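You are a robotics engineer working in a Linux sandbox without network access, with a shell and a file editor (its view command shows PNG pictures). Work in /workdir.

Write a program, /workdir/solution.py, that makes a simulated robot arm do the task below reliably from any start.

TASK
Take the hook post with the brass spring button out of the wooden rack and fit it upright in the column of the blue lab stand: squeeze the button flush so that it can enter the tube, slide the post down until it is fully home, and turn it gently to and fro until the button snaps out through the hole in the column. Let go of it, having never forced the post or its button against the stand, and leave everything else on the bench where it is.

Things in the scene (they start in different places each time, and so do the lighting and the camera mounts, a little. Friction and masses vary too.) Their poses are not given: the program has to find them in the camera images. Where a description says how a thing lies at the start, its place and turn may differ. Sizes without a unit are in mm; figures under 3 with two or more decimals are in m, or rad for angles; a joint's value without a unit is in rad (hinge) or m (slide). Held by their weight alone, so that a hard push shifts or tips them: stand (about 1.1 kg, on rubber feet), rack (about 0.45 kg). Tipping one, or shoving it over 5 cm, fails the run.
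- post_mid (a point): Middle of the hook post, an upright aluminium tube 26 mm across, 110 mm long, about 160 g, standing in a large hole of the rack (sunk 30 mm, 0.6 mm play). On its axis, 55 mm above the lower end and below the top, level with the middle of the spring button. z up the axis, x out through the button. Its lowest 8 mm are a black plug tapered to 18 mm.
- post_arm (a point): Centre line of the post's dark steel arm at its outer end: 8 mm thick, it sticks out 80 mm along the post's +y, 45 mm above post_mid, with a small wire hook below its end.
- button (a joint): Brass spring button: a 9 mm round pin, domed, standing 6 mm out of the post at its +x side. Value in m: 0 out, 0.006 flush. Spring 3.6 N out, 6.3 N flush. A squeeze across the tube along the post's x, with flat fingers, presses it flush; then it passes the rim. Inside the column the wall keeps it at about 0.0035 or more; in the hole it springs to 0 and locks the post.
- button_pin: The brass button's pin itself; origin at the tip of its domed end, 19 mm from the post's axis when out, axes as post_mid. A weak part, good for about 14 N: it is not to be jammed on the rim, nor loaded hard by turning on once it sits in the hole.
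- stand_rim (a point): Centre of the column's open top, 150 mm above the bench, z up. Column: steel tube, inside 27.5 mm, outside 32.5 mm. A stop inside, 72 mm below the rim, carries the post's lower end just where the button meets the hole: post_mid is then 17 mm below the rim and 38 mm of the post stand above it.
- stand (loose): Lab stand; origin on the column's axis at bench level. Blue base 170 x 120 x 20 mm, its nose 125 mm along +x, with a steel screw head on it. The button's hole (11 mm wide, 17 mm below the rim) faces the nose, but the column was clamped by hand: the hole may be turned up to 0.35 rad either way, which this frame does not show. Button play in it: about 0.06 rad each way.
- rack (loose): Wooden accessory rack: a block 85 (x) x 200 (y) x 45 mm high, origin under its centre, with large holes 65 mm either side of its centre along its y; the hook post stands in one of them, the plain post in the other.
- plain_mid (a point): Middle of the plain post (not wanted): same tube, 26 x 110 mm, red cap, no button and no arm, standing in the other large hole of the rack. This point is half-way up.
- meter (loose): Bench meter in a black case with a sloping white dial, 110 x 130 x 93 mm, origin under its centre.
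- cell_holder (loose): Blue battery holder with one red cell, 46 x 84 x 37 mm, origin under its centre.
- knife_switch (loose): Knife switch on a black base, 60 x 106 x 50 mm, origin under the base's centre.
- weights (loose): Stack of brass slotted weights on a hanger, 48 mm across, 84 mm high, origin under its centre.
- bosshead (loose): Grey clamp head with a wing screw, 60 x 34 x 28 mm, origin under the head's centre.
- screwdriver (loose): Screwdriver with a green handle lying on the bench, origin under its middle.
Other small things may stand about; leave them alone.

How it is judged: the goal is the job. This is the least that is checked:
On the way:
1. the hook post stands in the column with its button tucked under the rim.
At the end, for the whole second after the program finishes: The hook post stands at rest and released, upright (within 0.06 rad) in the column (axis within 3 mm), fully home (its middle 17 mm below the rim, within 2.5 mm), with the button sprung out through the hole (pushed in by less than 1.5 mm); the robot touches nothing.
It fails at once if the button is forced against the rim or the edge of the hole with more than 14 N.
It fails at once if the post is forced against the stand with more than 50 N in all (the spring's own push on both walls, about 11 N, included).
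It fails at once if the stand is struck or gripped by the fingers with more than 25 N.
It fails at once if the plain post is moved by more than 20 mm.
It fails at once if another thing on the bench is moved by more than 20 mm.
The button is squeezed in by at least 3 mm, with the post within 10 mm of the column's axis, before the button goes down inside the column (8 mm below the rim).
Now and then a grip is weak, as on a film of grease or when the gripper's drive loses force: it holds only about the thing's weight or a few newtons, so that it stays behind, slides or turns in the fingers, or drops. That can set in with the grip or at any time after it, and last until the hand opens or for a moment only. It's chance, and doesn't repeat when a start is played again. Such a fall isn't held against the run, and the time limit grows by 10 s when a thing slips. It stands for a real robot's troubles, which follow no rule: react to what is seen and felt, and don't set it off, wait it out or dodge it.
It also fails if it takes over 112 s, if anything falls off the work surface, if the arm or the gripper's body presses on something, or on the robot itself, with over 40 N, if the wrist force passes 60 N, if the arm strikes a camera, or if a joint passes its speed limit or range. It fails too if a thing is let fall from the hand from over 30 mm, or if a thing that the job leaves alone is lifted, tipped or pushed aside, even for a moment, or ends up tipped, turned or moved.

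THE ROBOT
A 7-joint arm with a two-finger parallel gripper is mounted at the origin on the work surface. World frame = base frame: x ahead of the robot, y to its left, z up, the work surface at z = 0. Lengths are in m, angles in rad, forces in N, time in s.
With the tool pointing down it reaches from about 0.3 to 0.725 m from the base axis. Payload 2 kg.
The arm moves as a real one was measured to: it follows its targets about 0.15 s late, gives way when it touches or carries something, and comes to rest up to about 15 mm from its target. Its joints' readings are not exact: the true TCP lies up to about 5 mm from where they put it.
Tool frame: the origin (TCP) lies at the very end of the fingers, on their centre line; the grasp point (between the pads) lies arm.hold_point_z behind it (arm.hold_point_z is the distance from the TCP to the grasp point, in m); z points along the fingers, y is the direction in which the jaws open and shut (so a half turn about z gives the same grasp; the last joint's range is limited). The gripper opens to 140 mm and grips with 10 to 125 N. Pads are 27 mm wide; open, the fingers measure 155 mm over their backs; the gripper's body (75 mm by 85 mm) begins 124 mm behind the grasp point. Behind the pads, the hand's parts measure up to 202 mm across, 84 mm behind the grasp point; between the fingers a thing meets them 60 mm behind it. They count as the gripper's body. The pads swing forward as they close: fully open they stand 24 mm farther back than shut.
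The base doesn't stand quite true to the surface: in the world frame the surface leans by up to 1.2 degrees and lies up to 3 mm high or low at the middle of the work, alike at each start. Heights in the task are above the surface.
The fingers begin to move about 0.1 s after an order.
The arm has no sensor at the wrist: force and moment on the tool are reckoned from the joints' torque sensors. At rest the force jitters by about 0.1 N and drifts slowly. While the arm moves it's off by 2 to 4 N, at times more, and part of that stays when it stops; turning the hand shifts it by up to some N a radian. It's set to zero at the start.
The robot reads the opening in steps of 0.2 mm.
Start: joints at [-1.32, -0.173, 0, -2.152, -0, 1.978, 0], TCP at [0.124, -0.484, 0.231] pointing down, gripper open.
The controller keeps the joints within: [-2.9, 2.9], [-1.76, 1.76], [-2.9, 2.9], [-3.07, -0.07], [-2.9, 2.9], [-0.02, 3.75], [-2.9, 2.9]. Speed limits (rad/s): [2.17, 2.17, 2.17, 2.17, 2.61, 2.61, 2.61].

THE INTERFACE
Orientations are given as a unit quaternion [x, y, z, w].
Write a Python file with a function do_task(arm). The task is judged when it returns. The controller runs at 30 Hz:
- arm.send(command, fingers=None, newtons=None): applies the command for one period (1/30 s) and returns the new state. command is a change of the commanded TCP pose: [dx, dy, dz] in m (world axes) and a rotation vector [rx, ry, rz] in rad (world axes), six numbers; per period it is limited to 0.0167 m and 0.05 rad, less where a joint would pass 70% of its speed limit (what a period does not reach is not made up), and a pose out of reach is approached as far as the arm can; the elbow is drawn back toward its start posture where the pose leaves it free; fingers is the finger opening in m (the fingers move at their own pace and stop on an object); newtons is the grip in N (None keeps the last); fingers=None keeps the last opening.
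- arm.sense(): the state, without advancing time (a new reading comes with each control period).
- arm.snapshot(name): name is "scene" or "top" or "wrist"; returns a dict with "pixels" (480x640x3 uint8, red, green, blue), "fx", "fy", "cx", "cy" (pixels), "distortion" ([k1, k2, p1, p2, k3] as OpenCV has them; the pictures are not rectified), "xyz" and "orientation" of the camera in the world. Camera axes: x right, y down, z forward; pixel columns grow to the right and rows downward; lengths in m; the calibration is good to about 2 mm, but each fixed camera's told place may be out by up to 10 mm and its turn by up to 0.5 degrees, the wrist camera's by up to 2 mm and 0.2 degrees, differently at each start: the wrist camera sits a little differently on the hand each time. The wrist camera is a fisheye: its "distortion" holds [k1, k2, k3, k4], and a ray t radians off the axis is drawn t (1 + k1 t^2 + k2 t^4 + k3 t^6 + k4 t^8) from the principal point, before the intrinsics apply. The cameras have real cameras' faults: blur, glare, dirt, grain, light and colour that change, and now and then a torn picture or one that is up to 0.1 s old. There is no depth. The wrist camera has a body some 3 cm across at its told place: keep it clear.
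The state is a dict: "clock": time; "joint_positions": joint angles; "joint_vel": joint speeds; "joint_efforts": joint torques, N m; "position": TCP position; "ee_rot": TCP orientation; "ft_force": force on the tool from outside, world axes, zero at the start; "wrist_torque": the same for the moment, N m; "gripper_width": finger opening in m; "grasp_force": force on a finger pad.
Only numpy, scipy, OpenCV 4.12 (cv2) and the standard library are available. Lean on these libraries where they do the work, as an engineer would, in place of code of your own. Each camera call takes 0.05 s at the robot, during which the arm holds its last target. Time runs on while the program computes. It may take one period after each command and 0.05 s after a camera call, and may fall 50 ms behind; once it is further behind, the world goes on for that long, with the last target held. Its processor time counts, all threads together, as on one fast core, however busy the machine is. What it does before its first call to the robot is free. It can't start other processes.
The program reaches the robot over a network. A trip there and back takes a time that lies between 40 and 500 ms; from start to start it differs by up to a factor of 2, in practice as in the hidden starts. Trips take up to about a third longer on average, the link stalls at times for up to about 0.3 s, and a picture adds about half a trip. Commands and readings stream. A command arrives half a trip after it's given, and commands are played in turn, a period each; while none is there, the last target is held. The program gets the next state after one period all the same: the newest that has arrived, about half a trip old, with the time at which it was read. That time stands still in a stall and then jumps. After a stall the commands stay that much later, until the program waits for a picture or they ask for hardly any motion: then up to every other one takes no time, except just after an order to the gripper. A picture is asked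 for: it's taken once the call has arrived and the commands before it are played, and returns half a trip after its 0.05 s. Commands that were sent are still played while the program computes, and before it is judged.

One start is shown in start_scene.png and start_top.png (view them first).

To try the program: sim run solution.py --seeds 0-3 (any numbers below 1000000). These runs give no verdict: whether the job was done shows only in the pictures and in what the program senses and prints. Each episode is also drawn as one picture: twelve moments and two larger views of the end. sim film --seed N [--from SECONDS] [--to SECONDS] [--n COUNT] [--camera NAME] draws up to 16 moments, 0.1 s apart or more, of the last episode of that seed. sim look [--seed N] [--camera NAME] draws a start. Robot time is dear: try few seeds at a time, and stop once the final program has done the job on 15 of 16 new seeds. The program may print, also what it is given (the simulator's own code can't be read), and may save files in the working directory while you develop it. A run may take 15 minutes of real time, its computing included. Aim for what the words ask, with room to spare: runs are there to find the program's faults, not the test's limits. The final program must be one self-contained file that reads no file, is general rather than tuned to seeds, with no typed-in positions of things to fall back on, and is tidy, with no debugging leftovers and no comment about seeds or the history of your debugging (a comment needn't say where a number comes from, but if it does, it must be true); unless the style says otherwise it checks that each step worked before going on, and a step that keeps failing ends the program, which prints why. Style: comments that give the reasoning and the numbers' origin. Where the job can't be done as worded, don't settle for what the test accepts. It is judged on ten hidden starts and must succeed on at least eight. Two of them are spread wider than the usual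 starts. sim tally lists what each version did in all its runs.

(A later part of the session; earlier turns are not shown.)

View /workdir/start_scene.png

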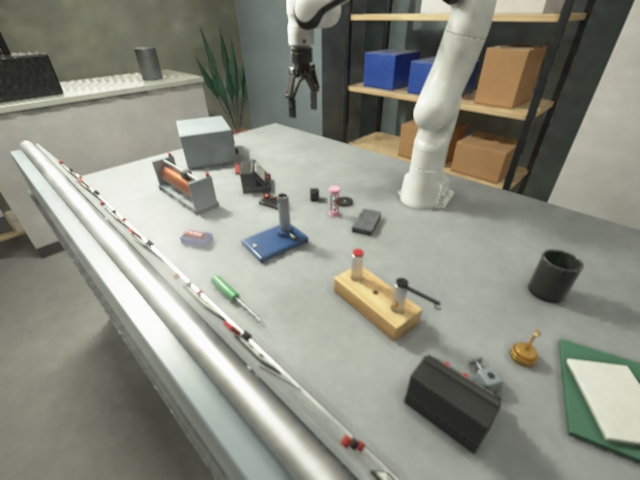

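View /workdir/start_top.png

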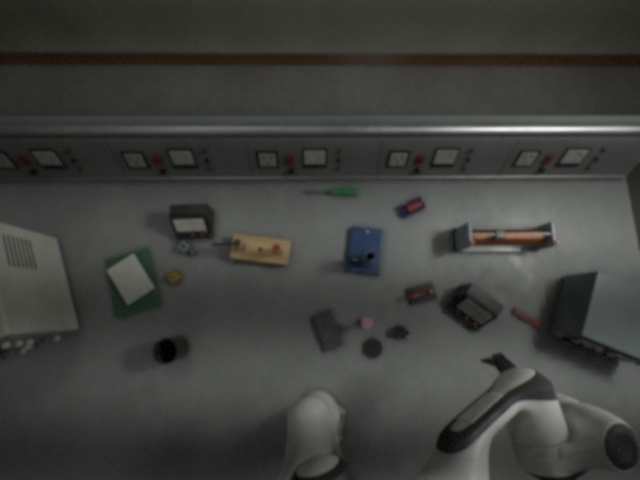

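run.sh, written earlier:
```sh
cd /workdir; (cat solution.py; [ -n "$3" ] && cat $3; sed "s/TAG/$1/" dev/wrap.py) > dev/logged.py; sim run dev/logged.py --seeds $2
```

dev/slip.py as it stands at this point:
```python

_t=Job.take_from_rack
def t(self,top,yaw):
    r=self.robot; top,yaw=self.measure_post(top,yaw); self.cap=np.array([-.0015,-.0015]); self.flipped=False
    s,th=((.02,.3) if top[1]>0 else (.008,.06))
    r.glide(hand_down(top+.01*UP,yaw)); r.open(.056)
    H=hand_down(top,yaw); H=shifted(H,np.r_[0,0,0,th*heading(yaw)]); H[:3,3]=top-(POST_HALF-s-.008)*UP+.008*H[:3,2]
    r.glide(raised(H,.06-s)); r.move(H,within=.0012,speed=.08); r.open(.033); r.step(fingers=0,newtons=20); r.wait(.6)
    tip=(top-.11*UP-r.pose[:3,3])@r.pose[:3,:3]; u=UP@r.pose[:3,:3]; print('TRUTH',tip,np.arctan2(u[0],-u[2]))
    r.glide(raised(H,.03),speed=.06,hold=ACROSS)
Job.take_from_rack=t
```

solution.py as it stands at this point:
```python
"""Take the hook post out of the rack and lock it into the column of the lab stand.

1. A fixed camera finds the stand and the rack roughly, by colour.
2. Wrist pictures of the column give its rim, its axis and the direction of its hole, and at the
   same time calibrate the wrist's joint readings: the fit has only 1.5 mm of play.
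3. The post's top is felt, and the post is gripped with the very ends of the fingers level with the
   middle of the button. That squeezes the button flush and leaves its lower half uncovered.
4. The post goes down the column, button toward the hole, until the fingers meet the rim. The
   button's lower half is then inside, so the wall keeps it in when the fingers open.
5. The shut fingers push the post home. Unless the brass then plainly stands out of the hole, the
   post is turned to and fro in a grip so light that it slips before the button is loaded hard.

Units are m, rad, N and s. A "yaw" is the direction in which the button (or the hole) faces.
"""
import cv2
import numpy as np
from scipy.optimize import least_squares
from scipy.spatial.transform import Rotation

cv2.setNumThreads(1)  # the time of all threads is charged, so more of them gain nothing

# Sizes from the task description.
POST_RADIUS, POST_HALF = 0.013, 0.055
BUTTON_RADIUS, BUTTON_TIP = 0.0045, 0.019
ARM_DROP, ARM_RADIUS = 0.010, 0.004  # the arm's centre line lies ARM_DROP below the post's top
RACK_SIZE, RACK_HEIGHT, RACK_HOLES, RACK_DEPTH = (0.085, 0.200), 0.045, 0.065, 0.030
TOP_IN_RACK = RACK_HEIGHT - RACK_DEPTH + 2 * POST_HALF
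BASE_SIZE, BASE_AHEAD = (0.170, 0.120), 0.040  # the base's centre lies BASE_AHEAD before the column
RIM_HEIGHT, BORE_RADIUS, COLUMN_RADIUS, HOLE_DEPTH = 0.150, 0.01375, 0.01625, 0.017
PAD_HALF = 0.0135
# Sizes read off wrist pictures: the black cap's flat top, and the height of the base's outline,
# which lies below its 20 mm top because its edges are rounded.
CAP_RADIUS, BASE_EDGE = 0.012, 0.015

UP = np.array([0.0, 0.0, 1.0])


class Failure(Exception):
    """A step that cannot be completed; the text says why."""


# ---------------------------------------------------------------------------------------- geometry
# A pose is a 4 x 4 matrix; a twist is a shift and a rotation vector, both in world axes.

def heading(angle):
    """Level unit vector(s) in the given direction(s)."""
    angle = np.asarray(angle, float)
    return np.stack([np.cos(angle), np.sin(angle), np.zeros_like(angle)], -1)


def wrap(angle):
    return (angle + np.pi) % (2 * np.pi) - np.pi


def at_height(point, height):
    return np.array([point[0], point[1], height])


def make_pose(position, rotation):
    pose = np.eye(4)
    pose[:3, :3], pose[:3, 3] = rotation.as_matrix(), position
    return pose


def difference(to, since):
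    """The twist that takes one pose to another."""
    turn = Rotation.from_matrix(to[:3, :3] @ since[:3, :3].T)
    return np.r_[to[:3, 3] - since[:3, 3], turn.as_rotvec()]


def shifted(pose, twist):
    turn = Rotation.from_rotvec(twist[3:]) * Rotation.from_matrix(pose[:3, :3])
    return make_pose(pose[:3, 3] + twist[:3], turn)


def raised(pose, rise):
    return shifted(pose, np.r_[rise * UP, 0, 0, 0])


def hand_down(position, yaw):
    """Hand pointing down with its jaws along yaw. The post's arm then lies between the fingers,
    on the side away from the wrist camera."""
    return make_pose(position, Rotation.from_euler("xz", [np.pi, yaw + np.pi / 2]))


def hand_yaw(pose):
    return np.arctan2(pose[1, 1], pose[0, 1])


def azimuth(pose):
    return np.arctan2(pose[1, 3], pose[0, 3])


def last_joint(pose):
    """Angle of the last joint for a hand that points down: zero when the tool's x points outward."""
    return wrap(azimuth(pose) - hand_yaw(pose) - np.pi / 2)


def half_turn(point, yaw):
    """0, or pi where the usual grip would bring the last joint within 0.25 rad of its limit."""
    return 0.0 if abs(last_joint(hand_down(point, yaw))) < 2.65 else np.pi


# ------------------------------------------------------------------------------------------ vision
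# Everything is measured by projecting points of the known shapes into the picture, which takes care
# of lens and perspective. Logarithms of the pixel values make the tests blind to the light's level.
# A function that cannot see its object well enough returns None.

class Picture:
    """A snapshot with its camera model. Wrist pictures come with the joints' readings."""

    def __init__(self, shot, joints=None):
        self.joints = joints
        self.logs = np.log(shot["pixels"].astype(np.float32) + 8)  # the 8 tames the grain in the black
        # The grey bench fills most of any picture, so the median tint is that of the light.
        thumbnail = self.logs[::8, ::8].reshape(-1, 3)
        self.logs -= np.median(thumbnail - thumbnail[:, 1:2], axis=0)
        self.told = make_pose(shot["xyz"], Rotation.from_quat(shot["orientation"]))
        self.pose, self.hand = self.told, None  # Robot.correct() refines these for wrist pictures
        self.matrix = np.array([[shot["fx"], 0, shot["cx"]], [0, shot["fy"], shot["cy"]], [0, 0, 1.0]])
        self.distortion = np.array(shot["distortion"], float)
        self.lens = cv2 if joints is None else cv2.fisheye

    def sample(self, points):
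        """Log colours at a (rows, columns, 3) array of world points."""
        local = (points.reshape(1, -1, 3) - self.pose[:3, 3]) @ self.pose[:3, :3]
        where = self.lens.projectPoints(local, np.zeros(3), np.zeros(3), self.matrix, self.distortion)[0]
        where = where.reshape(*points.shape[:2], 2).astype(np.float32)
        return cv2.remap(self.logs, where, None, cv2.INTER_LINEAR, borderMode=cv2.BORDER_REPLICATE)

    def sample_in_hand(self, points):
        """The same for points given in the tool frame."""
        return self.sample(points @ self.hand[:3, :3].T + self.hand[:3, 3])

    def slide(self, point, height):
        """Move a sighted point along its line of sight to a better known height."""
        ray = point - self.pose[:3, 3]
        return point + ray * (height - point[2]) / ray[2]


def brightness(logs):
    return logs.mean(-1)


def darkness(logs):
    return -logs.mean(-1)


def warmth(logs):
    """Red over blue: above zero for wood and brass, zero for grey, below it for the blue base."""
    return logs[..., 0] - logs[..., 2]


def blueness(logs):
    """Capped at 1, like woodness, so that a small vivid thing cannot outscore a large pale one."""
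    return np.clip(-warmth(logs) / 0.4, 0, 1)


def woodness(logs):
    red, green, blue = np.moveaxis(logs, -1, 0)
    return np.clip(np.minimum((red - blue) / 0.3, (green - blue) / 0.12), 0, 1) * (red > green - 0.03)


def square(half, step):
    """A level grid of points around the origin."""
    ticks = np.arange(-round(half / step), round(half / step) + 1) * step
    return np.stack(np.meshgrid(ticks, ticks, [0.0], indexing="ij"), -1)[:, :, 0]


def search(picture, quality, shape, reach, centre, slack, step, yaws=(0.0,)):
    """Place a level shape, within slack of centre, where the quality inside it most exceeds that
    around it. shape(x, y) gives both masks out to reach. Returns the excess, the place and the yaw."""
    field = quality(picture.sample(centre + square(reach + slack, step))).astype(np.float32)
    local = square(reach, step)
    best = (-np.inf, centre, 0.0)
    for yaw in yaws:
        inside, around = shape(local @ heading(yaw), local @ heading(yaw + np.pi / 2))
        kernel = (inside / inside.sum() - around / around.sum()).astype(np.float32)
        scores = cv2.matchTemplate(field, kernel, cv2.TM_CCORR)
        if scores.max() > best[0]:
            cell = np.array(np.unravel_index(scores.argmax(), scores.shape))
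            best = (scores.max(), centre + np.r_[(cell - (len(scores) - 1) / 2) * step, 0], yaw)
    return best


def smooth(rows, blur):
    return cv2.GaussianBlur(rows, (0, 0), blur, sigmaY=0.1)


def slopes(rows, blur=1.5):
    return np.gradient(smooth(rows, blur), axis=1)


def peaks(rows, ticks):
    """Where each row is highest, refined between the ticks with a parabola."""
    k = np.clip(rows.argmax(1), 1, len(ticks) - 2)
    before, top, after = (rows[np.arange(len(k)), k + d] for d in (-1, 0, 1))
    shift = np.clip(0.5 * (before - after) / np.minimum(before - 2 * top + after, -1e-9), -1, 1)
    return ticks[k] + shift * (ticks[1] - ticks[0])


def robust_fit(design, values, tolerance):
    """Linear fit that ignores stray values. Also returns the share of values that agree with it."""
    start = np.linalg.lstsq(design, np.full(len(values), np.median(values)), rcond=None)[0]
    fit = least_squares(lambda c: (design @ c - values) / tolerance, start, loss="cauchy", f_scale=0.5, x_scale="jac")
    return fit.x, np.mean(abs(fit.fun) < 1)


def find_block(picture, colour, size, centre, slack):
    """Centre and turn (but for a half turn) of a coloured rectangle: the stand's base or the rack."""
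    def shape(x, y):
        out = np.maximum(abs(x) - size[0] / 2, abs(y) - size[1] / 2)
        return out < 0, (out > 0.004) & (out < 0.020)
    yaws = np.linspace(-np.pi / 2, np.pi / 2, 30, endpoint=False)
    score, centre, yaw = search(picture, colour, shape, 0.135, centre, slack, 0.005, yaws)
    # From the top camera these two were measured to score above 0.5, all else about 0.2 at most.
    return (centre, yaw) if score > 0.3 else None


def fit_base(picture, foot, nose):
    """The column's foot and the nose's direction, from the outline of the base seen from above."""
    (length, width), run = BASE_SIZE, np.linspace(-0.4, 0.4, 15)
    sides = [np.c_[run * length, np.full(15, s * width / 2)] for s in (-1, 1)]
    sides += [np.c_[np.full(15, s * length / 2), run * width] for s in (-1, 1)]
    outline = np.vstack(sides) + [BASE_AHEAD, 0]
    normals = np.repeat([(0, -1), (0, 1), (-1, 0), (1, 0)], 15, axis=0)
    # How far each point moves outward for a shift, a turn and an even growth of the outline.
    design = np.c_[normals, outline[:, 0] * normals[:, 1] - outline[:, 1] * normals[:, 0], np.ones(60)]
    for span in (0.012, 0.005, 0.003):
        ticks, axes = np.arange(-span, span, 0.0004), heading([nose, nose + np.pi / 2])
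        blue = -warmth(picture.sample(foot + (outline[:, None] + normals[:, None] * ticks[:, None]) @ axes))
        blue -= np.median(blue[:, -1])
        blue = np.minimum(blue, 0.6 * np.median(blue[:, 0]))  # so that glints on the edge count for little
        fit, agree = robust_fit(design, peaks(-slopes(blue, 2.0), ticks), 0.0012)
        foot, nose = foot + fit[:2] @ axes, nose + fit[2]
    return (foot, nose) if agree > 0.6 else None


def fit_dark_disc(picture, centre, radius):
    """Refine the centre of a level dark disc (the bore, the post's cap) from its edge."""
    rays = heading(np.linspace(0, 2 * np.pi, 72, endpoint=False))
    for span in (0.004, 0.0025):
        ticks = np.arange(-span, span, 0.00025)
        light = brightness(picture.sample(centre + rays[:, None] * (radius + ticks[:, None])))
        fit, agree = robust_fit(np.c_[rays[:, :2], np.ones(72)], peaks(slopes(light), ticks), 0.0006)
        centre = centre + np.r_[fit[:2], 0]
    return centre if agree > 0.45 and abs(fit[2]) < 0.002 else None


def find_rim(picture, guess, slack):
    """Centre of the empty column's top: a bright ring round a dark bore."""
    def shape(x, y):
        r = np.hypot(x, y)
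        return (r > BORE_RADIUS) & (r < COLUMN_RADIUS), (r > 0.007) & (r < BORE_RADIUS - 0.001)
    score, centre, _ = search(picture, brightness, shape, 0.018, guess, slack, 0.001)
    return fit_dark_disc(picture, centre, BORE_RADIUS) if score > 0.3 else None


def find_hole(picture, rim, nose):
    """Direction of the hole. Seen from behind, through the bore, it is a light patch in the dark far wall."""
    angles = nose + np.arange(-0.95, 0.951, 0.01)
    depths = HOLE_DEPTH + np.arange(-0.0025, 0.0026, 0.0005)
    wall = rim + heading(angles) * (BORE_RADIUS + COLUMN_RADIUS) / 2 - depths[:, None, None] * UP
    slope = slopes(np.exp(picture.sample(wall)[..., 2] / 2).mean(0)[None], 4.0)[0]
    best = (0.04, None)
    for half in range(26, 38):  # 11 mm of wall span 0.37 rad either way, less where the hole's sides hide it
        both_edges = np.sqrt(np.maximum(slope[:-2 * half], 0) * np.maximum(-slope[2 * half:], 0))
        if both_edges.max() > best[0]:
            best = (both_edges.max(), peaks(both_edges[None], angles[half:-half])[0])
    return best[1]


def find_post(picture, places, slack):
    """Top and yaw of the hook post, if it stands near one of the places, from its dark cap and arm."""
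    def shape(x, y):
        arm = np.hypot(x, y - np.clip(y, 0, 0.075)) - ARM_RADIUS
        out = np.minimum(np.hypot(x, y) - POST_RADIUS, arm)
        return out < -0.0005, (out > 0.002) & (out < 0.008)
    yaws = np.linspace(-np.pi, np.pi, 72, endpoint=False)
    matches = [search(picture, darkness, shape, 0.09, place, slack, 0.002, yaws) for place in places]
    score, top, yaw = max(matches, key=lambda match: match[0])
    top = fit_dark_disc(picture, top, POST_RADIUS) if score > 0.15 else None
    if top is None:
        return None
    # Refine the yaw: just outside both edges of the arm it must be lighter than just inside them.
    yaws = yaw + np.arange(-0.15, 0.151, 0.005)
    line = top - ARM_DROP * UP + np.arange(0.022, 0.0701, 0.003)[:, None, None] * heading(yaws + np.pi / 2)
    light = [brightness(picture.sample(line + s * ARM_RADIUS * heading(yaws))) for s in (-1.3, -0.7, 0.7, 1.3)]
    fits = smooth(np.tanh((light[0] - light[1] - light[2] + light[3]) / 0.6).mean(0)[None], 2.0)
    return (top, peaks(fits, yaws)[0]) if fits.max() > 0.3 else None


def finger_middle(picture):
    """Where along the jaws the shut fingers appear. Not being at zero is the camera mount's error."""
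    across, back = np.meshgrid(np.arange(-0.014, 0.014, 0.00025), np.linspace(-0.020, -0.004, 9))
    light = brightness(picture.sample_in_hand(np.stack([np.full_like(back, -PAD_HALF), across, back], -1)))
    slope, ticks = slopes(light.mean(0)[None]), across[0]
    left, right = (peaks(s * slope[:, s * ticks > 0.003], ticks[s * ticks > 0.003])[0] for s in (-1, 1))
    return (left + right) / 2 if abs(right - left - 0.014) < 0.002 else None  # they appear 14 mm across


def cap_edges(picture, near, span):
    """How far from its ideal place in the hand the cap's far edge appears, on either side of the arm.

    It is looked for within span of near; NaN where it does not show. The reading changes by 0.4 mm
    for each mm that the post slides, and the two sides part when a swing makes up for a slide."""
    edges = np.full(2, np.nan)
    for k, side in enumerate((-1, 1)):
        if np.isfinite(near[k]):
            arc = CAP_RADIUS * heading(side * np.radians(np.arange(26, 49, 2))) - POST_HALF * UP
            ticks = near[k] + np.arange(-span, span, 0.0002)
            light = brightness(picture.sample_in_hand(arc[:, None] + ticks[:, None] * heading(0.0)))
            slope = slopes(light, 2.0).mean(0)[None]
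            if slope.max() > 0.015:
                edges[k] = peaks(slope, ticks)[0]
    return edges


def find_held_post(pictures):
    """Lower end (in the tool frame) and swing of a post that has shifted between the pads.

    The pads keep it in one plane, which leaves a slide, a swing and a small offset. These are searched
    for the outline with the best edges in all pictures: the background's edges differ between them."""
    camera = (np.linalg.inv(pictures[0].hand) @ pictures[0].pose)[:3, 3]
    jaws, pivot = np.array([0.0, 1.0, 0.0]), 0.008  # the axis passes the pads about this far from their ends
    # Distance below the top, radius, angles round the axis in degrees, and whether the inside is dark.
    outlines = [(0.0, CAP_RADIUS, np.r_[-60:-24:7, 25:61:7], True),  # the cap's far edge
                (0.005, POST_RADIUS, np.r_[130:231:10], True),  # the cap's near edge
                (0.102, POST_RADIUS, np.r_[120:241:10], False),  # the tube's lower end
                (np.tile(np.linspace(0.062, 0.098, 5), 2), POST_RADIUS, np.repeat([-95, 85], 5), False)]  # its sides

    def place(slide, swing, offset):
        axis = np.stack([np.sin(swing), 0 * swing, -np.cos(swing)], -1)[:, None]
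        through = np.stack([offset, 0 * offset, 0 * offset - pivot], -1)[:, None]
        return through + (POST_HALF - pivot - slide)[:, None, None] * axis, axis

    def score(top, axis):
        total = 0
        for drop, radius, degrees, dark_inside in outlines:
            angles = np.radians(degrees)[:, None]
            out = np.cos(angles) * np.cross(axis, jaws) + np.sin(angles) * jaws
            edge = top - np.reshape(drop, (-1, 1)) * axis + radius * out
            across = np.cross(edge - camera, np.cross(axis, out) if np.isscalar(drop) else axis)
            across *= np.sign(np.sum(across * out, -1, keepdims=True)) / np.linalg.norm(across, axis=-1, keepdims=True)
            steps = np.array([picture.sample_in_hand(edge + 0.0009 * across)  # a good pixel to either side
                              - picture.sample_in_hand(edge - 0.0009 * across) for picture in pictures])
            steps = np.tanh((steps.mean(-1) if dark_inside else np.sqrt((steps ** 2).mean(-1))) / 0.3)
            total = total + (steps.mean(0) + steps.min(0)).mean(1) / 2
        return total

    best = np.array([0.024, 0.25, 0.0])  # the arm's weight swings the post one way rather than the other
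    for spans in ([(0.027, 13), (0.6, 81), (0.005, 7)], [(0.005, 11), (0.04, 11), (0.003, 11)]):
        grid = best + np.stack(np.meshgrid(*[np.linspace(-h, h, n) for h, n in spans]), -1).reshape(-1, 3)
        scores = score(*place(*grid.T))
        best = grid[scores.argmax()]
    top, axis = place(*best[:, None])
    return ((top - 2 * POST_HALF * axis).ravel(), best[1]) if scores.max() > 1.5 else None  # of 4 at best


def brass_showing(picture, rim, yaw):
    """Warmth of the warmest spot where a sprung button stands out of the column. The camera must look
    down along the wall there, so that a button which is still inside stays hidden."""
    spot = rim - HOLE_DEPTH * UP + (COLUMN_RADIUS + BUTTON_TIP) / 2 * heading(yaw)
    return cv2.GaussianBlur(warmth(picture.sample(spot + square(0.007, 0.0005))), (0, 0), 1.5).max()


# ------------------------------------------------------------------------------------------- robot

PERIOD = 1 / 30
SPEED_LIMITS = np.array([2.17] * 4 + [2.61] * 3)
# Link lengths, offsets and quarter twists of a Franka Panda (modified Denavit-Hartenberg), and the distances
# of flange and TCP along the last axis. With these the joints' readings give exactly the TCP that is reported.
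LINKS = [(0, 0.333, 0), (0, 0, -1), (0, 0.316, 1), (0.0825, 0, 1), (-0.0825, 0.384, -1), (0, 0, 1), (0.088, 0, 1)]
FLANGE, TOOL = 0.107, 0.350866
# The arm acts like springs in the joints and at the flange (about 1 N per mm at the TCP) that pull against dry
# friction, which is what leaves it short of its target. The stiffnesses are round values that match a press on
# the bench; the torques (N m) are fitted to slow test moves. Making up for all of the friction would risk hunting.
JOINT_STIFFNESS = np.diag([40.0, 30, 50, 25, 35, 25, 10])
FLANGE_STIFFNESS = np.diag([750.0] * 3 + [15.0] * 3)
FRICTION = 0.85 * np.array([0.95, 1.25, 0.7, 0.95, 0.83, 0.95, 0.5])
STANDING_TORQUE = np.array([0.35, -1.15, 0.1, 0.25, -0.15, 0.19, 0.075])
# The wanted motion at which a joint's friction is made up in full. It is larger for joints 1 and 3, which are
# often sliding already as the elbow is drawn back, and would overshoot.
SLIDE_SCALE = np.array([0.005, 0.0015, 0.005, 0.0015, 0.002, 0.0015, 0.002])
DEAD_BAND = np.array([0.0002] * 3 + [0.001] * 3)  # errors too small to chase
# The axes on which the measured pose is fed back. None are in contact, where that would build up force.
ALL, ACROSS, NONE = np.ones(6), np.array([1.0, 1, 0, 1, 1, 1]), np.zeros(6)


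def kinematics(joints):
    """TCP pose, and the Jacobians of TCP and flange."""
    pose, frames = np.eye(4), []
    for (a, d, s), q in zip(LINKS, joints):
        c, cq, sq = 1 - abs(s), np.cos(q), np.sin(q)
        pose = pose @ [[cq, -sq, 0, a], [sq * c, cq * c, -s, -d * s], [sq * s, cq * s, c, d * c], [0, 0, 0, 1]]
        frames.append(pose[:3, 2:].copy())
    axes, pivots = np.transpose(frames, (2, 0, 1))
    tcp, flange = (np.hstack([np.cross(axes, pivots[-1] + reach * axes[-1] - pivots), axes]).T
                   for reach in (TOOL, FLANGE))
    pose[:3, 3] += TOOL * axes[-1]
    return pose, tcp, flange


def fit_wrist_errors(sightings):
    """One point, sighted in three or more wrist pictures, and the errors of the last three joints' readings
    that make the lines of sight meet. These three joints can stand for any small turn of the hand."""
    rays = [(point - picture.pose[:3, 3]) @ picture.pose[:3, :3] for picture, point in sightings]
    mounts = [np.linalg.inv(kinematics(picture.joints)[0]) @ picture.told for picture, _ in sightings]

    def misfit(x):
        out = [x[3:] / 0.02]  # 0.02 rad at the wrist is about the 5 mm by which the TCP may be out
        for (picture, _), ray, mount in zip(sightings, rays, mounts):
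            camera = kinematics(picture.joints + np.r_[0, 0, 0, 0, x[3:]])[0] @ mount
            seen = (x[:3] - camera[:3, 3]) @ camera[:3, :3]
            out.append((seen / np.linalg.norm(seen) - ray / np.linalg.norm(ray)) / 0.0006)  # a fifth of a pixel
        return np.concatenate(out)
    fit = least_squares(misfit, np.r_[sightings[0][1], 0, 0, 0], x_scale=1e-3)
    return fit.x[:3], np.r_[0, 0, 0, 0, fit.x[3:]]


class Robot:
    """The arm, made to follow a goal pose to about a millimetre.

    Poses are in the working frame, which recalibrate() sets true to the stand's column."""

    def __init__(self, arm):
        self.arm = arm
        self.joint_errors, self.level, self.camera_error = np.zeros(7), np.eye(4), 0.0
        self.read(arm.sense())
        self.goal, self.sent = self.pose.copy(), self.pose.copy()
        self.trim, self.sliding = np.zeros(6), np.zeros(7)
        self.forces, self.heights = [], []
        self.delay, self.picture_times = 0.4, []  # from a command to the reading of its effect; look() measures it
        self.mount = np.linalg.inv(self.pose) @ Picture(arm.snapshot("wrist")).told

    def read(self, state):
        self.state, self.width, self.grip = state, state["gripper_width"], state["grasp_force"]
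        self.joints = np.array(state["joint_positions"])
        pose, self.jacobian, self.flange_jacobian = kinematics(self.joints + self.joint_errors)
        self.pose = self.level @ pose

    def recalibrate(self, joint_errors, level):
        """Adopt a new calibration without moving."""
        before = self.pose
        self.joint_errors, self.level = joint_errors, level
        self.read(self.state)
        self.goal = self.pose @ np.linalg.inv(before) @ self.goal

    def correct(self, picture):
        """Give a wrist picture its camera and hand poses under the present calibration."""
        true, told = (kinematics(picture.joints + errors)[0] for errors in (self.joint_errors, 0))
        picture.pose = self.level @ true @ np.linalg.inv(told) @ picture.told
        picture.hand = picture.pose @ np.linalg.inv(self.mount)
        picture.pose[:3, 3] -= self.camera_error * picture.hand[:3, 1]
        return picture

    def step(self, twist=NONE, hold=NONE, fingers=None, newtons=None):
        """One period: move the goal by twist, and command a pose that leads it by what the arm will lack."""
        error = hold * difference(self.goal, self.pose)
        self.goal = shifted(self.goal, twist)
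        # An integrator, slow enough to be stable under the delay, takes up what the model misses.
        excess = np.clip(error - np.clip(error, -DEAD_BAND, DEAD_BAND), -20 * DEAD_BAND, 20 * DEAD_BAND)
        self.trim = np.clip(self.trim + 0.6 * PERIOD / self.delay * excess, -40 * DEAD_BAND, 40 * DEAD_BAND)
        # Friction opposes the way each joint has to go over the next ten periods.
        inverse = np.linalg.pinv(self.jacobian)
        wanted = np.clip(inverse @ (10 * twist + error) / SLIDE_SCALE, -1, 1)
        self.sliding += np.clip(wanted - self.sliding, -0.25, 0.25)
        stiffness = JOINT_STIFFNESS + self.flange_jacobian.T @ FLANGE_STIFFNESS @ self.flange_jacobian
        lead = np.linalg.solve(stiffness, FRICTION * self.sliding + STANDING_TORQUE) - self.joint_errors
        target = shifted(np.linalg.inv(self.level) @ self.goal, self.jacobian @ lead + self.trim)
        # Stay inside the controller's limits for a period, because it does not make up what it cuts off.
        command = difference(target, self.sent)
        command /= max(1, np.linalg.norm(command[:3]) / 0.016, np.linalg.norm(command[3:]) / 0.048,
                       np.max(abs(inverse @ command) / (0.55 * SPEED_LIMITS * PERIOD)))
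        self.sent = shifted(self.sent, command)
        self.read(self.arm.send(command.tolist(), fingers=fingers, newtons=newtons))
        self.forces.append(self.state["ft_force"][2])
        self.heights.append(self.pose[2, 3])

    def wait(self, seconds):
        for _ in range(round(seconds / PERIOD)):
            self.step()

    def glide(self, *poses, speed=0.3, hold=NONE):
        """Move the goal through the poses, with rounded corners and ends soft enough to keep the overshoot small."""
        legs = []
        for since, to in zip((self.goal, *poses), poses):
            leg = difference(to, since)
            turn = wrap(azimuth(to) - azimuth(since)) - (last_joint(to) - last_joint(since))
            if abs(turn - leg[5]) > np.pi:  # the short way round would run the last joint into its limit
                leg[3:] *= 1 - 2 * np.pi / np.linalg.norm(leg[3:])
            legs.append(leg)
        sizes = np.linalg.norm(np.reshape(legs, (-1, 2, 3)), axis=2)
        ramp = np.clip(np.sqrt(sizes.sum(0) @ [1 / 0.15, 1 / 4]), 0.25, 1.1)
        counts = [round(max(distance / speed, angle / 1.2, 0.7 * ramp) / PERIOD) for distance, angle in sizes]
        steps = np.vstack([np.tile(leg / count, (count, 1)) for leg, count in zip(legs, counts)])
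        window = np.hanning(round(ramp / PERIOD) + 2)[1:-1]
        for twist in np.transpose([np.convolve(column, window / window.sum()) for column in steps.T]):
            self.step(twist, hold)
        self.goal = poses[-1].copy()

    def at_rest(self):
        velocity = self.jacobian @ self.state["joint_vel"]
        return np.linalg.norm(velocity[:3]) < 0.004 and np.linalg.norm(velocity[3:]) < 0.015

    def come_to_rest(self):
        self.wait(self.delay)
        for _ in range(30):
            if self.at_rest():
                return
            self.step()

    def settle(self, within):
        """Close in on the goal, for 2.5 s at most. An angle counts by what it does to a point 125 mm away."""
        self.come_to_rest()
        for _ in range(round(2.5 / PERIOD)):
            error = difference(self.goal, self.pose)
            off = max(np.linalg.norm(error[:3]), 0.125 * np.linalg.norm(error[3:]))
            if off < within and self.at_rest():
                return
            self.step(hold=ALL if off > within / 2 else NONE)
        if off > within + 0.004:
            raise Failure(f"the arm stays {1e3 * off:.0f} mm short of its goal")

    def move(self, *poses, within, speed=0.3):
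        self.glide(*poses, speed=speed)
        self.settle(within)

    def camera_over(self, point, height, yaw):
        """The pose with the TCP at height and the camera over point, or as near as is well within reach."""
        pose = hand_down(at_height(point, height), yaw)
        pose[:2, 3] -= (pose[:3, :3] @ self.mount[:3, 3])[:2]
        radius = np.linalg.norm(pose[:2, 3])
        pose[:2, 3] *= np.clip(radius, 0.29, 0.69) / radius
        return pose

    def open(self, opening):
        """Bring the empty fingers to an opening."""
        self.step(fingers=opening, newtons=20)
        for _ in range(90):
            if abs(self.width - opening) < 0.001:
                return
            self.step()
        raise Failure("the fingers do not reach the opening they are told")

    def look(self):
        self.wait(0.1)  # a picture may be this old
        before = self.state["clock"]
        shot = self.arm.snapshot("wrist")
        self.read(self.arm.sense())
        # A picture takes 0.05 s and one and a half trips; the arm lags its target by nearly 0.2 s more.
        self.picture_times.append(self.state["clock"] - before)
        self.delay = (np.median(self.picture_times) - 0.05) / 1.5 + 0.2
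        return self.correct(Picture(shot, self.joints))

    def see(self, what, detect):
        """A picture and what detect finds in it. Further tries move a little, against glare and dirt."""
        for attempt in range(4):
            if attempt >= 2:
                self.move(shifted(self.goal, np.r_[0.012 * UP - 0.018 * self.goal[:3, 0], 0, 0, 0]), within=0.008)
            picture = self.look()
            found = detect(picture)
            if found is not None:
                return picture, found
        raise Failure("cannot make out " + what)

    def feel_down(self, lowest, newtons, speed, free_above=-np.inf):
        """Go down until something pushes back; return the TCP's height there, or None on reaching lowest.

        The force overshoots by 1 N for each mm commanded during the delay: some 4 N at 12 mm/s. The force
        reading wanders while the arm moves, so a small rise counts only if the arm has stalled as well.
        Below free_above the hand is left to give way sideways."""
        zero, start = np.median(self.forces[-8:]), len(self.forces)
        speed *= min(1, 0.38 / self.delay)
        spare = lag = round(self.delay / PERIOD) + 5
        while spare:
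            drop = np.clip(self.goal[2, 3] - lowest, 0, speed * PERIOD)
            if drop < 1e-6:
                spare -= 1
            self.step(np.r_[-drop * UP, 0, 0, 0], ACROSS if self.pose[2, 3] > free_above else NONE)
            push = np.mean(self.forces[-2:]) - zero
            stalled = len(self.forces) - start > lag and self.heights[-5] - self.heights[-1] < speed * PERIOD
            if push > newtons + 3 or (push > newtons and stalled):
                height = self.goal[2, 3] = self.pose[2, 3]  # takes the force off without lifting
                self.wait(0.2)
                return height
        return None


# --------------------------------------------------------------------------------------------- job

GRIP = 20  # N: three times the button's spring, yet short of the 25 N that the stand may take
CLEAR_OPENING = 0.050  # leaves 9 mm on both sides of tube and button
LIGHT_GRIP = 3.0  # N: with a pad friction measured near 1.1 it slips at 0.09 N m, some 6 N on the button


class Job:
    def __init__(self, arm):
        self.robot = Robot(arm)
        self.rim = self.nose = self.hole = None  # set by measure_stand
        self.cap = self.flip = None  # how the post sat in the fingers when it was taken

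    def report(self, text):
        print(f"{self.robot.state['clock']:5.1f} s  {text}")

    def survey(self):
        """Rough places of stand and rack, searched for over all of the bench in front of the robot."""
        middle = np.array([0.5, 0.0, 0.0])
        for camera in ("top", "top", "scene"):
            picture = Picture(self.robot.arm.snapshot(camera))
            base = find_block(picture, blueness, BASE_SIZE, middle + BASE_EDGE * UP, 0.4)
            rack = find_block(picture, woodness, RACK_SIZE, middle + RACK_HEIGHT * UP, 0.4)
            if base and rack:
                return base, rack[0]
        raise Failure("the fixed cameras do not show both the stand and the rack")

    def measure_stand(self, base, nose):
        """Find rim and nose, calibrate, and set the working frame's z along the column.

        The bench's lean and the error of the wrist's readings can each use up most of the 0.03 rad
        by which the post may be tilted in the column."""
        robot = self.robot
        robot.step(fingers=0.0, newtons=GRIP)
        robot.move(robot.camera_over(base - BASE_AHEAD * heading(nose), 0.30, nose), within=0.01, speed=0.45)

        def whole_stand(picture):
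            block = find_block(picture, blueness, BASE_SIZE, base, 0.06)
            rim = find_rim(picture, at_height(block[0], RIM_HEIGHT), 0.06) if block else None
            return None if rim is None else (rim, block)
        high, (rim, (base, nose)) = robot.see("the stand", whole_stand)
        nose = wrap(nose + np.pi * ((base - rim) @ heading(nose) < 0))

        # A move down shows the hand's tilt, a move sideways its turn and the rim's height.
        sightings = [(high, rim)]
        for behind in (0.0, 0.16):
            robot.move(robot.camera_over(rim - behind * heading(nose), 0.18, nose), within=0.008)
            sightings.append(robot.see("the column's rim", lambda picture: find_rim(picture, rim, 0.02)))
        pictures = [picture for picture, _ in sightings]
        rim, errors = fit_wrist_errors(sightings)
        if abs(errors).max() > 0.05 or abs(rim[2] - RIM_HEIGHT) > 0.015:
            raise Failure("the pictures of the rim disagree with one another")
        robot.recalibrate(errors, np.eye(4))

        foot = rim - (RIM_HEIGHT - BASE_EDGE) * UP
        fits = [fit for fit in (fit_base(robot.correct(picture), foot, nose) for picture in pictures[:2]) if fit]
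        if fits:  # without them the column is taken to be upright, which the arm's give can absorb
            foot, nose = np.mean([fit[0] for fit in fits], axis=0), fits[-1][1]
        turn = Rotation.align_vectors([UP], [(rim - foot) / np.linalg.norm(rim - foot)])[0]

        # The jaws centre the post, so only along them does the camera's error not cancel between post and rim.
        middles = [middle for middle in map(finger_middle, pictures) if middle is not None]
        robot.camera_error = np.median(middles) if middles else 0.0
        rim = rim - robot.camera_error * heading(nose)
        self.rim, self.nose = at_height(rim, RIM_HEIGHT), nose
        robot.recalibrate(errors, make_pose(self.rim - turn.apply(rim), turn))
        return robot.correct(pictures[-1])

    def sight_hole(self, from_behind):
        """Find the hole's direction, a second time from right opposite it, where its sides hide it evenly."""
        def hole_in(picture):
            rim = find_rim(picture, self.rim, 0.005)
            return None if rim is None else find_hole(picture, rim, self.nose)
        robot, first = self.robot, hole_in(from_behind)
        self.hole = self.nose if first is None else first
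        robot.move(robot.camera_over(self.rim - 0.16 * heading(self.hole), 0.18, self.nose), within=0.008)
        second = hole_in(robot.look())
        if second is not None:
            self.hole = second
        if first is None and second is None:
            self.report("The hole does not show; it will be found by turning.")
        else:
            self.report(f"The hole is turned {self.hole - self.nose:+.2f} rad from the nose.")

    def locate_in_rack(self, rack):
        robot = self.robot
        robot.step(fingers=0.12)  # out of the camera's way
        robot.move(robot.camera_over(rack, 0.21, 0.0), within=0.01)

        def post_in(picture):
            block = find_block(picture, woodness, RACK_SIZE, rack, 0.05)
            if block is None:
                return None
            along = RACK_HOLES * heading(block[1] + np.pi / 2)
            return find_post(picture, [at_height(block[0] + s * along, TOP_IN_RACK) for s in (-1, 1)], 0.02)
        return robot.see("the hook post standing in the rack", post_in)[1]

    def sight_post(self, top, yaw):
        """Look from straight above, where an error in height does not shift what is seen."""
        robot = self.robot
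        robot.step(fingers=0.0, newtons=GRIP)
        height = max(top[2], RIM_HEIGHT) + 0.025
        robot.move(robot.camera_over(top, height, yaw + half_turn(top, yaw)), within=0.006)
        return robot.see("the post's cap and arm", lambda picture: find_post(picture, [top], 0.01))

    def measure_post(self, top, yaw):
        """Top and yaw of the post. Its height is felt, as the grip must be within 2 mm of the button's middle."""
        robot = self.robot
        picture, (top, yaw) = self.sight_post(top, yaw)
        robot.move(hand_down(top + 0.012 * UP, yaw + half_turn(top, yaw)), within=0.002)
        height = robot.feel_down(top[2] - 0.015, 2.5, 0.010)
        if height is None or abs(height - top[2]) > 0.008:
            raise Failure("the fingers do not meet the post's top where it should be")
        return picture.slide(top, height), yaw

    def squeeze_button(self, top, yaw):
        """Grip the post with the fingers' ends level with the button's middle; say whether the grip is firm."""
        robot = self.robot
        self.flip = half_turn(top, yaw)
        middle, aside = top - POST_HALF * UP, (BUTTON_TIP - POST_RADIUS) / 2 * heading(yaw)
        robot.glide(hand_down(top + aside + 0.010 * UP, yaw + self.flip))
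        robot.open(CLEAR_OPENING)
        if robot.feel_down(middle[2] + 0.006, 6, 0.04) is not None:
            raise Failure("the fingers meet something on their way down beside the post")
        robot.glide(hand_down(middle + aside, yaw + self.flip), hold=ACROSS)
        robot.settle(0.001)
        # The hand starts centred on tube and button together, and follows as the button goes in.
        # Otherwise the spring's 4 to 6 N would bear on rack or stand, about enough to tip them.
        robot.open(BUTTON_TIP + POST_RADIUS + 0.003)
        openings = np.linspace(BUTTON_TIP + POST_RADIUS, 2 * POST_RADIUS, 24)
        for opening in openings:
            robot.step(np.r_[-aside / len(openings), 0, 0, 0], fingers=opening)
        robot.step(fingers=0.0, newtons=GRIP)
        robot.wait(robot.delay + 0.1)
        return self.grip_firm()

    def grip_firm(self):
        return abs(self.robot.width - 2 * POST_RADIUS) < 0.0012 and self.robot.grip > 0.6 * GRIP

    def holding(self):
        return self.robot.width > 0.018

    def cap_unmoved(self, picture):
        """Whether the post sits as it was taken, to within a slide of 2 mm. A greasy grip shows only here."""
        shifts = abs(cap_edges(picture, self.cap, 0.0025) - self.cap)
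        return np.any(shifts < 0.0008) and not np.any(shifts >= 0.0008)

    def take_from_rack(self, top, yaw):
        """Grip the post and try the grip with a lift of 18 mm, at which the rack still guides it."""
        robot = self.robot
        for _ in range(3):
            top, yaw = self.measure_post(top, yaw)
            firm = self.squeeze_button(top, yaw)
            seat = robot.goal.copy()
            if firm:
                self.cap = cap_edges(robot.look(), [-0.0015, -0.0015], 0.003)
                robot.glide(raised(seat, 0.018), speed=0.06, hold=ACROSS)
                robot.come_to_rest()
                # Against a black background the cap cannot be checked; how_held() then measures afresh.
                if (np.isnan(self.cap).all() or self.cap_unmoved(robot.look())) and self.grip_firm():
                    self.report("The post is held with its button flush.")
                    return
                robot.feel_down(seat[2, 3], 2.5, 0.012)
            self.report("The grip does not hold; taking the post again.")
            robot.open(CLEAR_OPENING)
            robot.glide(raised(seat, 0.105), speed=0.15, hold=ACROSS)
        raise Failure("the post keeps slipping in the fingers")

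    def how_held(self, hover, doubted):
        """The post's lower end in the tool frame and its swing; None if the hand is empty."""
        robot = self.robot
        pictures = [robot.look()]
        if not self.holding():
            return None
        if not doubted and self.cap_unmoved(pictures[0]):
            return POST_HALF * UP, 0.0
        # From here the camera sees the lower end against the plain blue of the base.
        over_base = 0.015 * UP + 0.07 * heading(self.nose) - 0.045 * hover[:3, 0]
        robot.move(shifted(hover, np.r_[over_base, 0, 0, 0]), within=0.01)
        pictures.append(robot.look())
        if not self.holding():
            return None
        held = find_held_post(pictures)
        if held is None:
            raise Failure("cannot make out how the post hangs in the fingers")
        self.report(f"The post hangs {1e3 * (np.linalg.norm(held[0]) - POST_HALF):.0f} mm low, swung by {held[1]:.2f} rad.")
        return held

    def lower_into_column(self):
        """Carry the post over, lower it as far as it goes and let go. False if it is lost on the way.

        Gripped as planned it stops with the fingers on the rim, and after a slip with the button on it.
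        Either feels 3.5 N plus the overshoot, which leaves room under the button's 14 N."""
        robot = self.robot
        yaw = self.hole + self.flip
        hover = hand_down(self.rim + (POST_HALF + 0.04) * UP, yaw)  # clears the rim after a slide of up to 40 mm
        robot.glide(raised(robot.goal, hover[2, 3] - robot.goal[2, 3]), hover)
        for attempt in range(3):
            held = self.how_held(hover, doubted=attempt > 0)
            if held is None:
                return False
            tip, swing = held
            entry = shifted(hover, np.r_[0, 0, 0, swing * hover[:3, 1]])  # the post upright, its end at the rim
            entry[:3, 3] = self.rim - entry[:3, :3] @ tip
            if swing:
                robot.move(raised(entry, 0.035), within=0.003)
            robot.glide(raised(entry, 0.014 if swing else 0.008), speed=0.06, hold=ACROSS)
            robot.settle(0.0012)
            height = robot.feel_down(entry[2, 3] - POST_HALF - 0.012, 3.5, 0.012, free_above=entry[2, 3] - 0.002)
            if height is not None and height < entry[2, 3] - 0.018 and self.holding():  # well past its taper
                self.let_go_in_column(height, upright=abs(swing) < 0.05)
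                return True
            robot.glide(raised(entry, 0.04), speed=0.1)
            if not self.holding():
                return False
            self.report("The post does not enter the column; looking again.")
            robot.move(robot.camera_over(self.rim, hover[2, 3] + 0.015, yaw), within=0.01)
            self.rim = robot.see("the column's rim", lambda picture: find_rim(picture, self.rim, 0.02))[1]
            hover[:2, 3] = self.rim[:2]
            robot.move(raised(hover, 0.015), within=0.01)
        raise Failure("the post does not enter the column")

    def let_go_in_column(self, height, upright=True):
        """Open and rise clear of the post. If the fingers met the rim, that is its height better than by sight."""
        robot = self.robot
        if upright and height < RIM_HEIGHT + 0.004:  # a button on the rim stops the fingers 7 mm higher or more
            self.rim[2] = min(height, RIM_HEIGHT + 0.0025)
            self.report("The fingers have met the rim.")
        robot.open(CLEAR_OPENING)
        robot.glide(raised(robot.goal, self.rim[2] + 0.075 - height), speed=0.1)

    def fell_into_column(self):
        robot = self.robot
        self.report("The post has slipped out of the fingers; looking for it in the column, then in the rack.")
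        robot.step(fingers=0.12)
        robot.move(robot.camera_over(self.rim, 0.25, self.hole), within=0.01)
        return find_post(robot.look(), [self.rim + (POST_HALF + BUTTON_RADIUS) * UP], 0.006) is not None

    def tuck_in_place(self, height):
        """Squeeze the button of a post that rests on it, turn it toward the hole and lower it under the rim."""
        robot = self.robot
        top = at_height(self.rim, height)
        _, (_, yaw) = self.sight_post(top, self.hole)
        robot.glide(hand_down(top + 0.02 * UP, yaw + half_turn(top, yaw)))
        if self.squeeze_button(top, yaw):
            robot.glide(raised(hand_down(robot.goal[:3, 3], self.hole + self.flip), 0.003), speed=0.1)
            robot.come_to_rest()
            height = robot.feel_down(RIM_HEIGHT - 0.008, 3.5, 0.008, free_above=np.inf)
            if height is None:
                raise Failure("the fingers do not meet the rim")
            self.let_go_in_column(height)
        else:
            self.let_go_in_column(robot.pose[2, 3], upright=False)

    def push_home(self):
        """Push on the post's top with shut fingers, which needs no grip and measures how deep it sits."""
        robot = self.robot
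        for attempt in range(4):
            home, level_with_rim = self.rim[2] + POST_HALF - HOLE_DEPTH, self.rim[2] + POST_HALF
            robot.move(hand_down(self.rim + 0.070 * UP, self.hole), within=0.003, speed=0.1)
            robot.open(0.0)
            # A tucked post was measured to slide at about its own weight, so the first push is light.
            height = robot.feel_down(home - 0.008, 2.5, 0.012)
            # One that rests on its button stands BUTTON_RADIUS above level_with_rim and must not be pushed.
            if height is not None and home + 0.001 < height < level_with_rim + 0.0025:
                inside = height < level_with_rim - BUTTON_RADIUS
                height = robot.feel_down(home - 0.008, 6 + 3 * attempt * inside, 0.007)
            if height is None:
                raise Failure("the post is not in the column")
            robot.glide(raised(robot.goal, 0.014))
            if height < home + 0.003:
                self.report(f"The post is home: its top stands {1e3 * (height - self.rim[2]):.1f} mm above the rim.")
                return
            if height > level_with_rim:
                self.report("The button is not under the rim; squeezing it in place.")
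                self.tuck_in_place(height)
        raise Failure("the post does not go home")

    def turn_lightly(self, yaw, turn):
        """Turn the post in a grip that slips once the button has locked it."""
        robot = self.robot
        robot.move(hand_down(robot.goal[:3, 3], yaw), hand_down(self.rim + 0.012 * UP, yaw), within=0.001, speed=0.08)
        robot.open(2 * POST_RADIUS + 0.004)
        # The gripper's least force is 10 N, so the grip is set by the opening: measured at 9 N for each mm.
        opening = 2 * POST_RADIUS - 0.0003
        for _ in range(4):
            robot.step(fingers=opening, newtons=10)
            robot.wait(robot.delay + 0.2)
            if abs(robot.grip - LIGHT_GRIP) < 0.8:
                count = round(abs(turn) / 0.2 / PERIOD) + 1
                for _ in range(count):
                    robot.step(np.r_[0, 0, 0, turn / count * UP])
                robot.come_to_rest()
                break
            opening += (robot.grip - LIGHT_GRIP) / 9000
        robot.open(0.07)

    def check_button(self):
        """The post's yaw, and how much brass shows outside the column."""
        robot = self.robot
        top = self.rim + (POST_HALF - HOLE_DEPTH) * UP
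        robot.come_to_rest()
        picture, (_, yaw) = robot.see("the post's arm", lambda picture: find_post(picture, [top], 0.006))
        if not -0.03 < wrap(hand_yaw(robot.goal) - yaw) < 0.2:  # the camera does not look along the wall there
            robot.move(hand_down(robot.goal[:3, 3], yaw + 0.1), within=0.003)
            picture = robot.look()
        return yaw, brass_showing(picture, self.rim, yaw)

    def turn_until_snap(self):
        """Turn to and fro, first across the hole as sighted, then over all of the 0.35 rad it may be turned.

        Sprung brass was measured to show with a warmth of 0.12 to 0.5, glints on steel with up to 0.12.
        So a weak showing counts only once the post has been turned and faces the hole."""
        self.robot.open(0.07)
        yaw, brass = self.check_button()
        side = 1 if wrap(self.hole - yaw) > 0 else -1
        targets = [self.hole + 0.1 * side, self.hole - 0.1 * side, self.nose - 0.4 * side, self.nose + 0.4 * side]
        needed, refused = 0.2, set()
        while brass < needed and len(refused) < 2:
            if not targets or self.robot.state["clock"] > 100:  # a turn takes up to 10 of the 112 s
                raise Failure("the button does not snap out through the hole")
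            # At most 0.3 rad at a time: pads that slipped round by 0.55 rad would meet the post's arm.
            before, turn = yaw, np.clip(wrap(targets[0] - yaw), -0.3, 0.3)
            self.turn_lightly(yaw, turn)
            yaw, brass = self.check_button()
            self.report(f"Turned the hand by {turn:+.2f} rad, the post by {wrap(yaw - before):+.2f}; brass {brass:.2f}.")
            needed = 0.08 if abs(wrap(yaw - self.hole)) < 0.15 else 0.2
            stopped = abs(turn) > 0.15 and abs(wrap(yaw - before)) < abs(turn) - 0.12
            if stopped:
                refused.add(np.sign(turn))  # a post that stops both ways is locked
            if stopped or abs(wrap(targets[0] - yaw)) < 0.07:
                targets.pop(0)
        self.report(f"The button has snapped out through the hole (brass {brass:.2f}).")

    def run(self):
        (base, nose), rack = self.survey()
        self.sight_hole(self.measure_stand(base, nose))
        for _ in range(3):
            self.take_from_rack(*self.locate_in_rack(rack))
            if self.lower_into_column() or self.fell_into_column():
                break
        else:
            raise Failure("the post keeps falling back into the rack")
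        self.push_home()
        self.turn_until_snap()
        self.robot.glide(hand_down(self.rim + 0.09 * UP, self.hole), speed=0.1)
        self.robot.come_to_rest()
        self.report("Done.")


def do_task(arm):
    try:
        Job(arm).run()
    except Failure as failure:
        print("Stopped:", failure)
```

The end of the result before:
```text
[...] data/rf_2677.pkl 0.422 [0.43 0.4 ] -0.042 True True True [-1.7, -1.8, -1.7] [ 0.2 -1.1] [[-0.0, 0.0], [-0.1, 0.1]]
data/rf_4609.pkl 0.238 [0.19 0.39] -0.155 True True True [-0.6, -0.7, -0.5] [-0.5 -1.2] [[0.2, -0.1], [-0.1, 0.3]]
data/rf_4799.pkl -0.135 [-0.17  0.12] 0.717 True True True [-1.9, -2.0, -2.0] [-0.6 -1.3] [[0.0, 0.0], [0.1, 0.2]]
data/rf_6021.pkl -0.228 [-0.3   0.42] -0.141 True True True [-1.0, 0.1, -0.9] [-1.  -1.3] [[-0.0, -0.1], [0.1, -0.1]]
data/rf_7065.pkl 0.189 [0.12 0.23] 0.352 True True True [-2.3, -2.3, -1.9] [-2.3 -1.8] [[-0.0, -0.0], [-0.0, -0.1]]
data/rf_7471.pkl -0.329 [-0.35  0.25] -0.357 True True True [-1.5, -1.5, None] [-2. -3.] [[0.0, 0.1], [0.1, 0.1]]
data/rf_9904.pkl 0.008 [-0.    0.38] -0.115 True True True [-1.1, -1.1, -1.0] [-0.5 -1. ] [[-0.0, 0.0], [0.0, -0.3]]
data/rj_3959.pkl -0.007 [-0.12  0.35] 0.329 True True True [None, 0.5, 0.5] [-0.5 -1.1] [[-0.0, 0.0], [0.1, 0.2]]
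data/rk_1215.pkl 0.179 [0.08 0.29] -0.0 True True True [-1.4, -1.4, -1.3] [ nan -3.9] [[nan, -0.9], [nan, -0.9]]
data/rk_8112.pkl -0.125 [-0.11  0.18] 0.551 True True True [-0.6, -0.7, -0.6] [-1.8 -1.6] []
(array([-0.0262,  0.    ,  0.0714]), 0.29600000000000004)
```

```bash
cd /workdir; python3 - <<'EOF'
s=open('solution.py').read()
def rep(a,b):
    global s
    assert s.count(a)==1,a
    s=s.replace(a,b)
rep('''    def cap_unmoved(self, picture):
        """Whether the post sits as it was taken, to within a slide of 2 mm. A greasy grip shows only here."""
        shifts = abs(cap_edges(picture, self.cap, 0.0025) - self.cap)
        return np.any(shifts < 0.0008) and not np.any(shifts >= 0.0008)
''','''    def cap_unmoved(self, picture):
        """For each side of the cap that showed when the post was taken, whether it is still in place, to
        within a slide of 2 mm. A greasy grip feels like a good one and is found out only in this way."""
        shifts = abs(cap_edges(picture, self.cap, 0.0025) - self.cap)
        return shifts[np.isfinite(self.cap)] < 0.0008
''')
rep('''                # Against a black background the cap cannot be checked; how_held() then measures afresh.
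                if (np.isnan(self.cap).all() or self.cap_unmoved(robot.look())) and self.grip_firm():
''','''                # In the rack the post can only slide, which moves both sides. Against a black background
                # neither may show; how_held() then measures afresh.
                unmoved = self.cap_unmoved(robot.look())
                if (unmoved.any() or not unmoved.size) and self.grip_firm():
''')
rep('''        if not doubted and self.cap_unmoved(pictures[0]):
''','''        unmoved = self.cap_unmoved(pictures[0])
        if unmoved.size and unmoved.all() and not doubted:
''')
rep('''        self.report(f"The post hangs {1e3 * (np.linalg.norm(held[0]) - POST_HALF):.0f} mm low, swung by {held[1]:.2f} rad.")
''','''        slide = np.linalg.norm(held[0]) - POST_HALF
        self.report(f"The post hangs {1e3 * slide:.0f} mm low, swung by {held[1]:.2f} rad.")
''')
rep('''            self.report(f"Turned the hand by {turn:+.2f} rad, the post by {wrap(yaw - before):+.2f}; brass {brass:.2f}.")
''','''            followed = wrap(yaw - before)
            self.report(f"Turned the hand by {turn:+.2f} rad, the post by {followed:+.2f}; brass {brass:.2f}.")
''')
rep("abs(wrap(yaw - before)) < abs(turn) - 0.12","abs(followed) < abs(turn) - 0.12")
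open('solution.py','w').write(s)
EOF
wc -l solution.py
sed -i 's/self.flipped=False/self.flip=0./' dev/slip.py
cat > dev/flip.py <<'EOF'

_h=half_turn
def half_turn(point,yaw): return np.pi if point[2]<.14 else _h(point,yaw)
EOF
cat > dev/stay.py <<'EOF'

_g=Robot.glide; _n=[0]
def g(self,*p,**k):
    if k.get('speed')==0.06 and not _n[0]:
        _n[0]=1; self.step(fingers=.034); self.wait(.3); _g(self,*p,**k); self.come_to_rest(); self.step(fingers=0.); self.wait(.3); return
    _g(self,*p,**k)
Robot.glide=g
_f=Robot.feel_down
def f(self,lowest,newtons,speed,free_above=-np.inf):
    if newtons==3.5 and _n[0]==1:
        _n[0]=2; self.step(fingers=.04); self.wait(.5); self.step(fingers=0.); self.wait(.1)
    return _f(self,lowest,newtons,speed,free_above)
Robot.feel_down=f
EOF
bash dev/run.sh l 17 dev/slip.py;  bash dev/run.sh m 32 dev/slip.py; bash dev/run.sh n 49 dev/flip.py; bash dev/run.sh o 44 dev/stay.py;  bash dev/run.sh p 14 dev/off.py
```

```text
950 solution.py
seed 17: ran (75.04 s, 0.63 s of it while the program computed)
  peaks (forces smoothed over 0.04 s; joint_speed as a share of its limit): {'wrist_N': 6.36, 'joint_speed': 0.42}
  printed:
     11.9 s  The hole is turned +0.29 rad from the nose.
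    TRUTH [-0.0242085  -0.00032846  0.07114513] 0.2981884677276513
     34.4 s  The post hangs 20 mm low, swung by 0.29 rad.
     51.4 s  The button is not under the rim; squeezing it in place.
     63.1 s  The fingers have met the rim.
     70.6 s  The post is home: its top stands 38.1 mm above the rim.
     72.2 s  The button has snapped out through the hole (brass 0.41).
     73.5 s  Done.
    saved rl_1215
seed 17 drawn, picture: /workdir/pics/film_23_17.png
1 run
seed 32: ran (23.54 s, 0.46 s of it while the program computed)
  peaks (forces smoothed over 0.04 s; joint_speed as a share of its limit): {'wrist_N': 1.25, 'joint_speed': 0.32}
  printed:
     12.6 s  The hole is turned -0.27 rad from the nose.
    Stopped: cannot make out the post's cap and arm
    saved rm_1711
seed 32 drawn, picture: /workdir/pics/film_24_32.png
1 run
seed 49: ran (56.74 s, 0.33 s of it while the program computed)
  peaks (forces smoothed over 0.04 s; joint_speed as a share of its limit): {'wrist_N': 5.63, 'joint_speed': 0.54}
  printed:
     11.7 s  The hole is turned -0.26 rad from the nose.
     29.9 s  The post is held with its button flush.
     41.5 s  The fingers have met the rim.
     52.6 s  The post is home: its top stands 38.1 mm above the rim.
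     54.0 s  The button has snapped out through the hole (brass 0.37).
     55.3 s  Done.
    saved rn_1463
seed 49 drawn, picture: /workdir/pics/film_25_49.png
1 run
seed 44: ran (109.29 s, 0.92 s of it while the program computed)
  peaks (forces smoothed over 0.04 s; joint_speed as a share of its limit): {'wrist_N': 7.62, 'joint_speed': 0.41}
  printed:
     12.1 s  The hole is turned +0.09 rad from the nose.
     29.1 s  The grip does not hold; taking the post again.
     44.5 s  The post is held with its button flush.
     47.6 s  The post has slipped out of the fingers; looking for it in the column, then in the rack.
     65.6 s  The post is held with its button flush.
     73.3 s  The post has slipped out of the fingers; looking for it in the column, then in the rack.
     80.1 s  The button is not under the rim; squeezing it in place.
     91.9 s  The fingers have met the rim.
     98.6 s  The post is home: its top stands 38.0 mm above the rim.
    106.0 s  Turned the hand by +0.14 rad, the post by +0.12; brass 0.42.
    106.0 s  The button has snapped out through the hole (brass 0.42).
    107.8 s  Done.
    saved ro_9838
seed 44 drawn, picture: /workdir/pics/film_26_44.png
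1 run
seed 14: ran (67.6 s, 0.49 s of it while the program computed)
  peaks (forces smoothed over 0.04 s; joint_speed as a share of its limit): {'wrist_N': 5.52, 'joint_speed': 0.41}
  printed:
     11.7 s  The hole is turned +0.05 rad from the nose.
     29.8 s  The post is held with its button flush.
     41.5 s  The fingers have met the rim.
     49.0 s  The post is home: its top stands 38.1 mm above the rim.
     58.1 s  Turned the hand by +0.30 rad, the post by +0.27; brass 0.04.
     64.2 s  Turned the hand by +0.30 rad, the post by +0.31; brass 0.14.
     64.2 s  The button has snapped out through the hole (brass 0.14).
     66.0 s  Done.
    saved rp_0097
seed 14 drawn, picture: /workdir/pics/film_27_14.png
1 run
```

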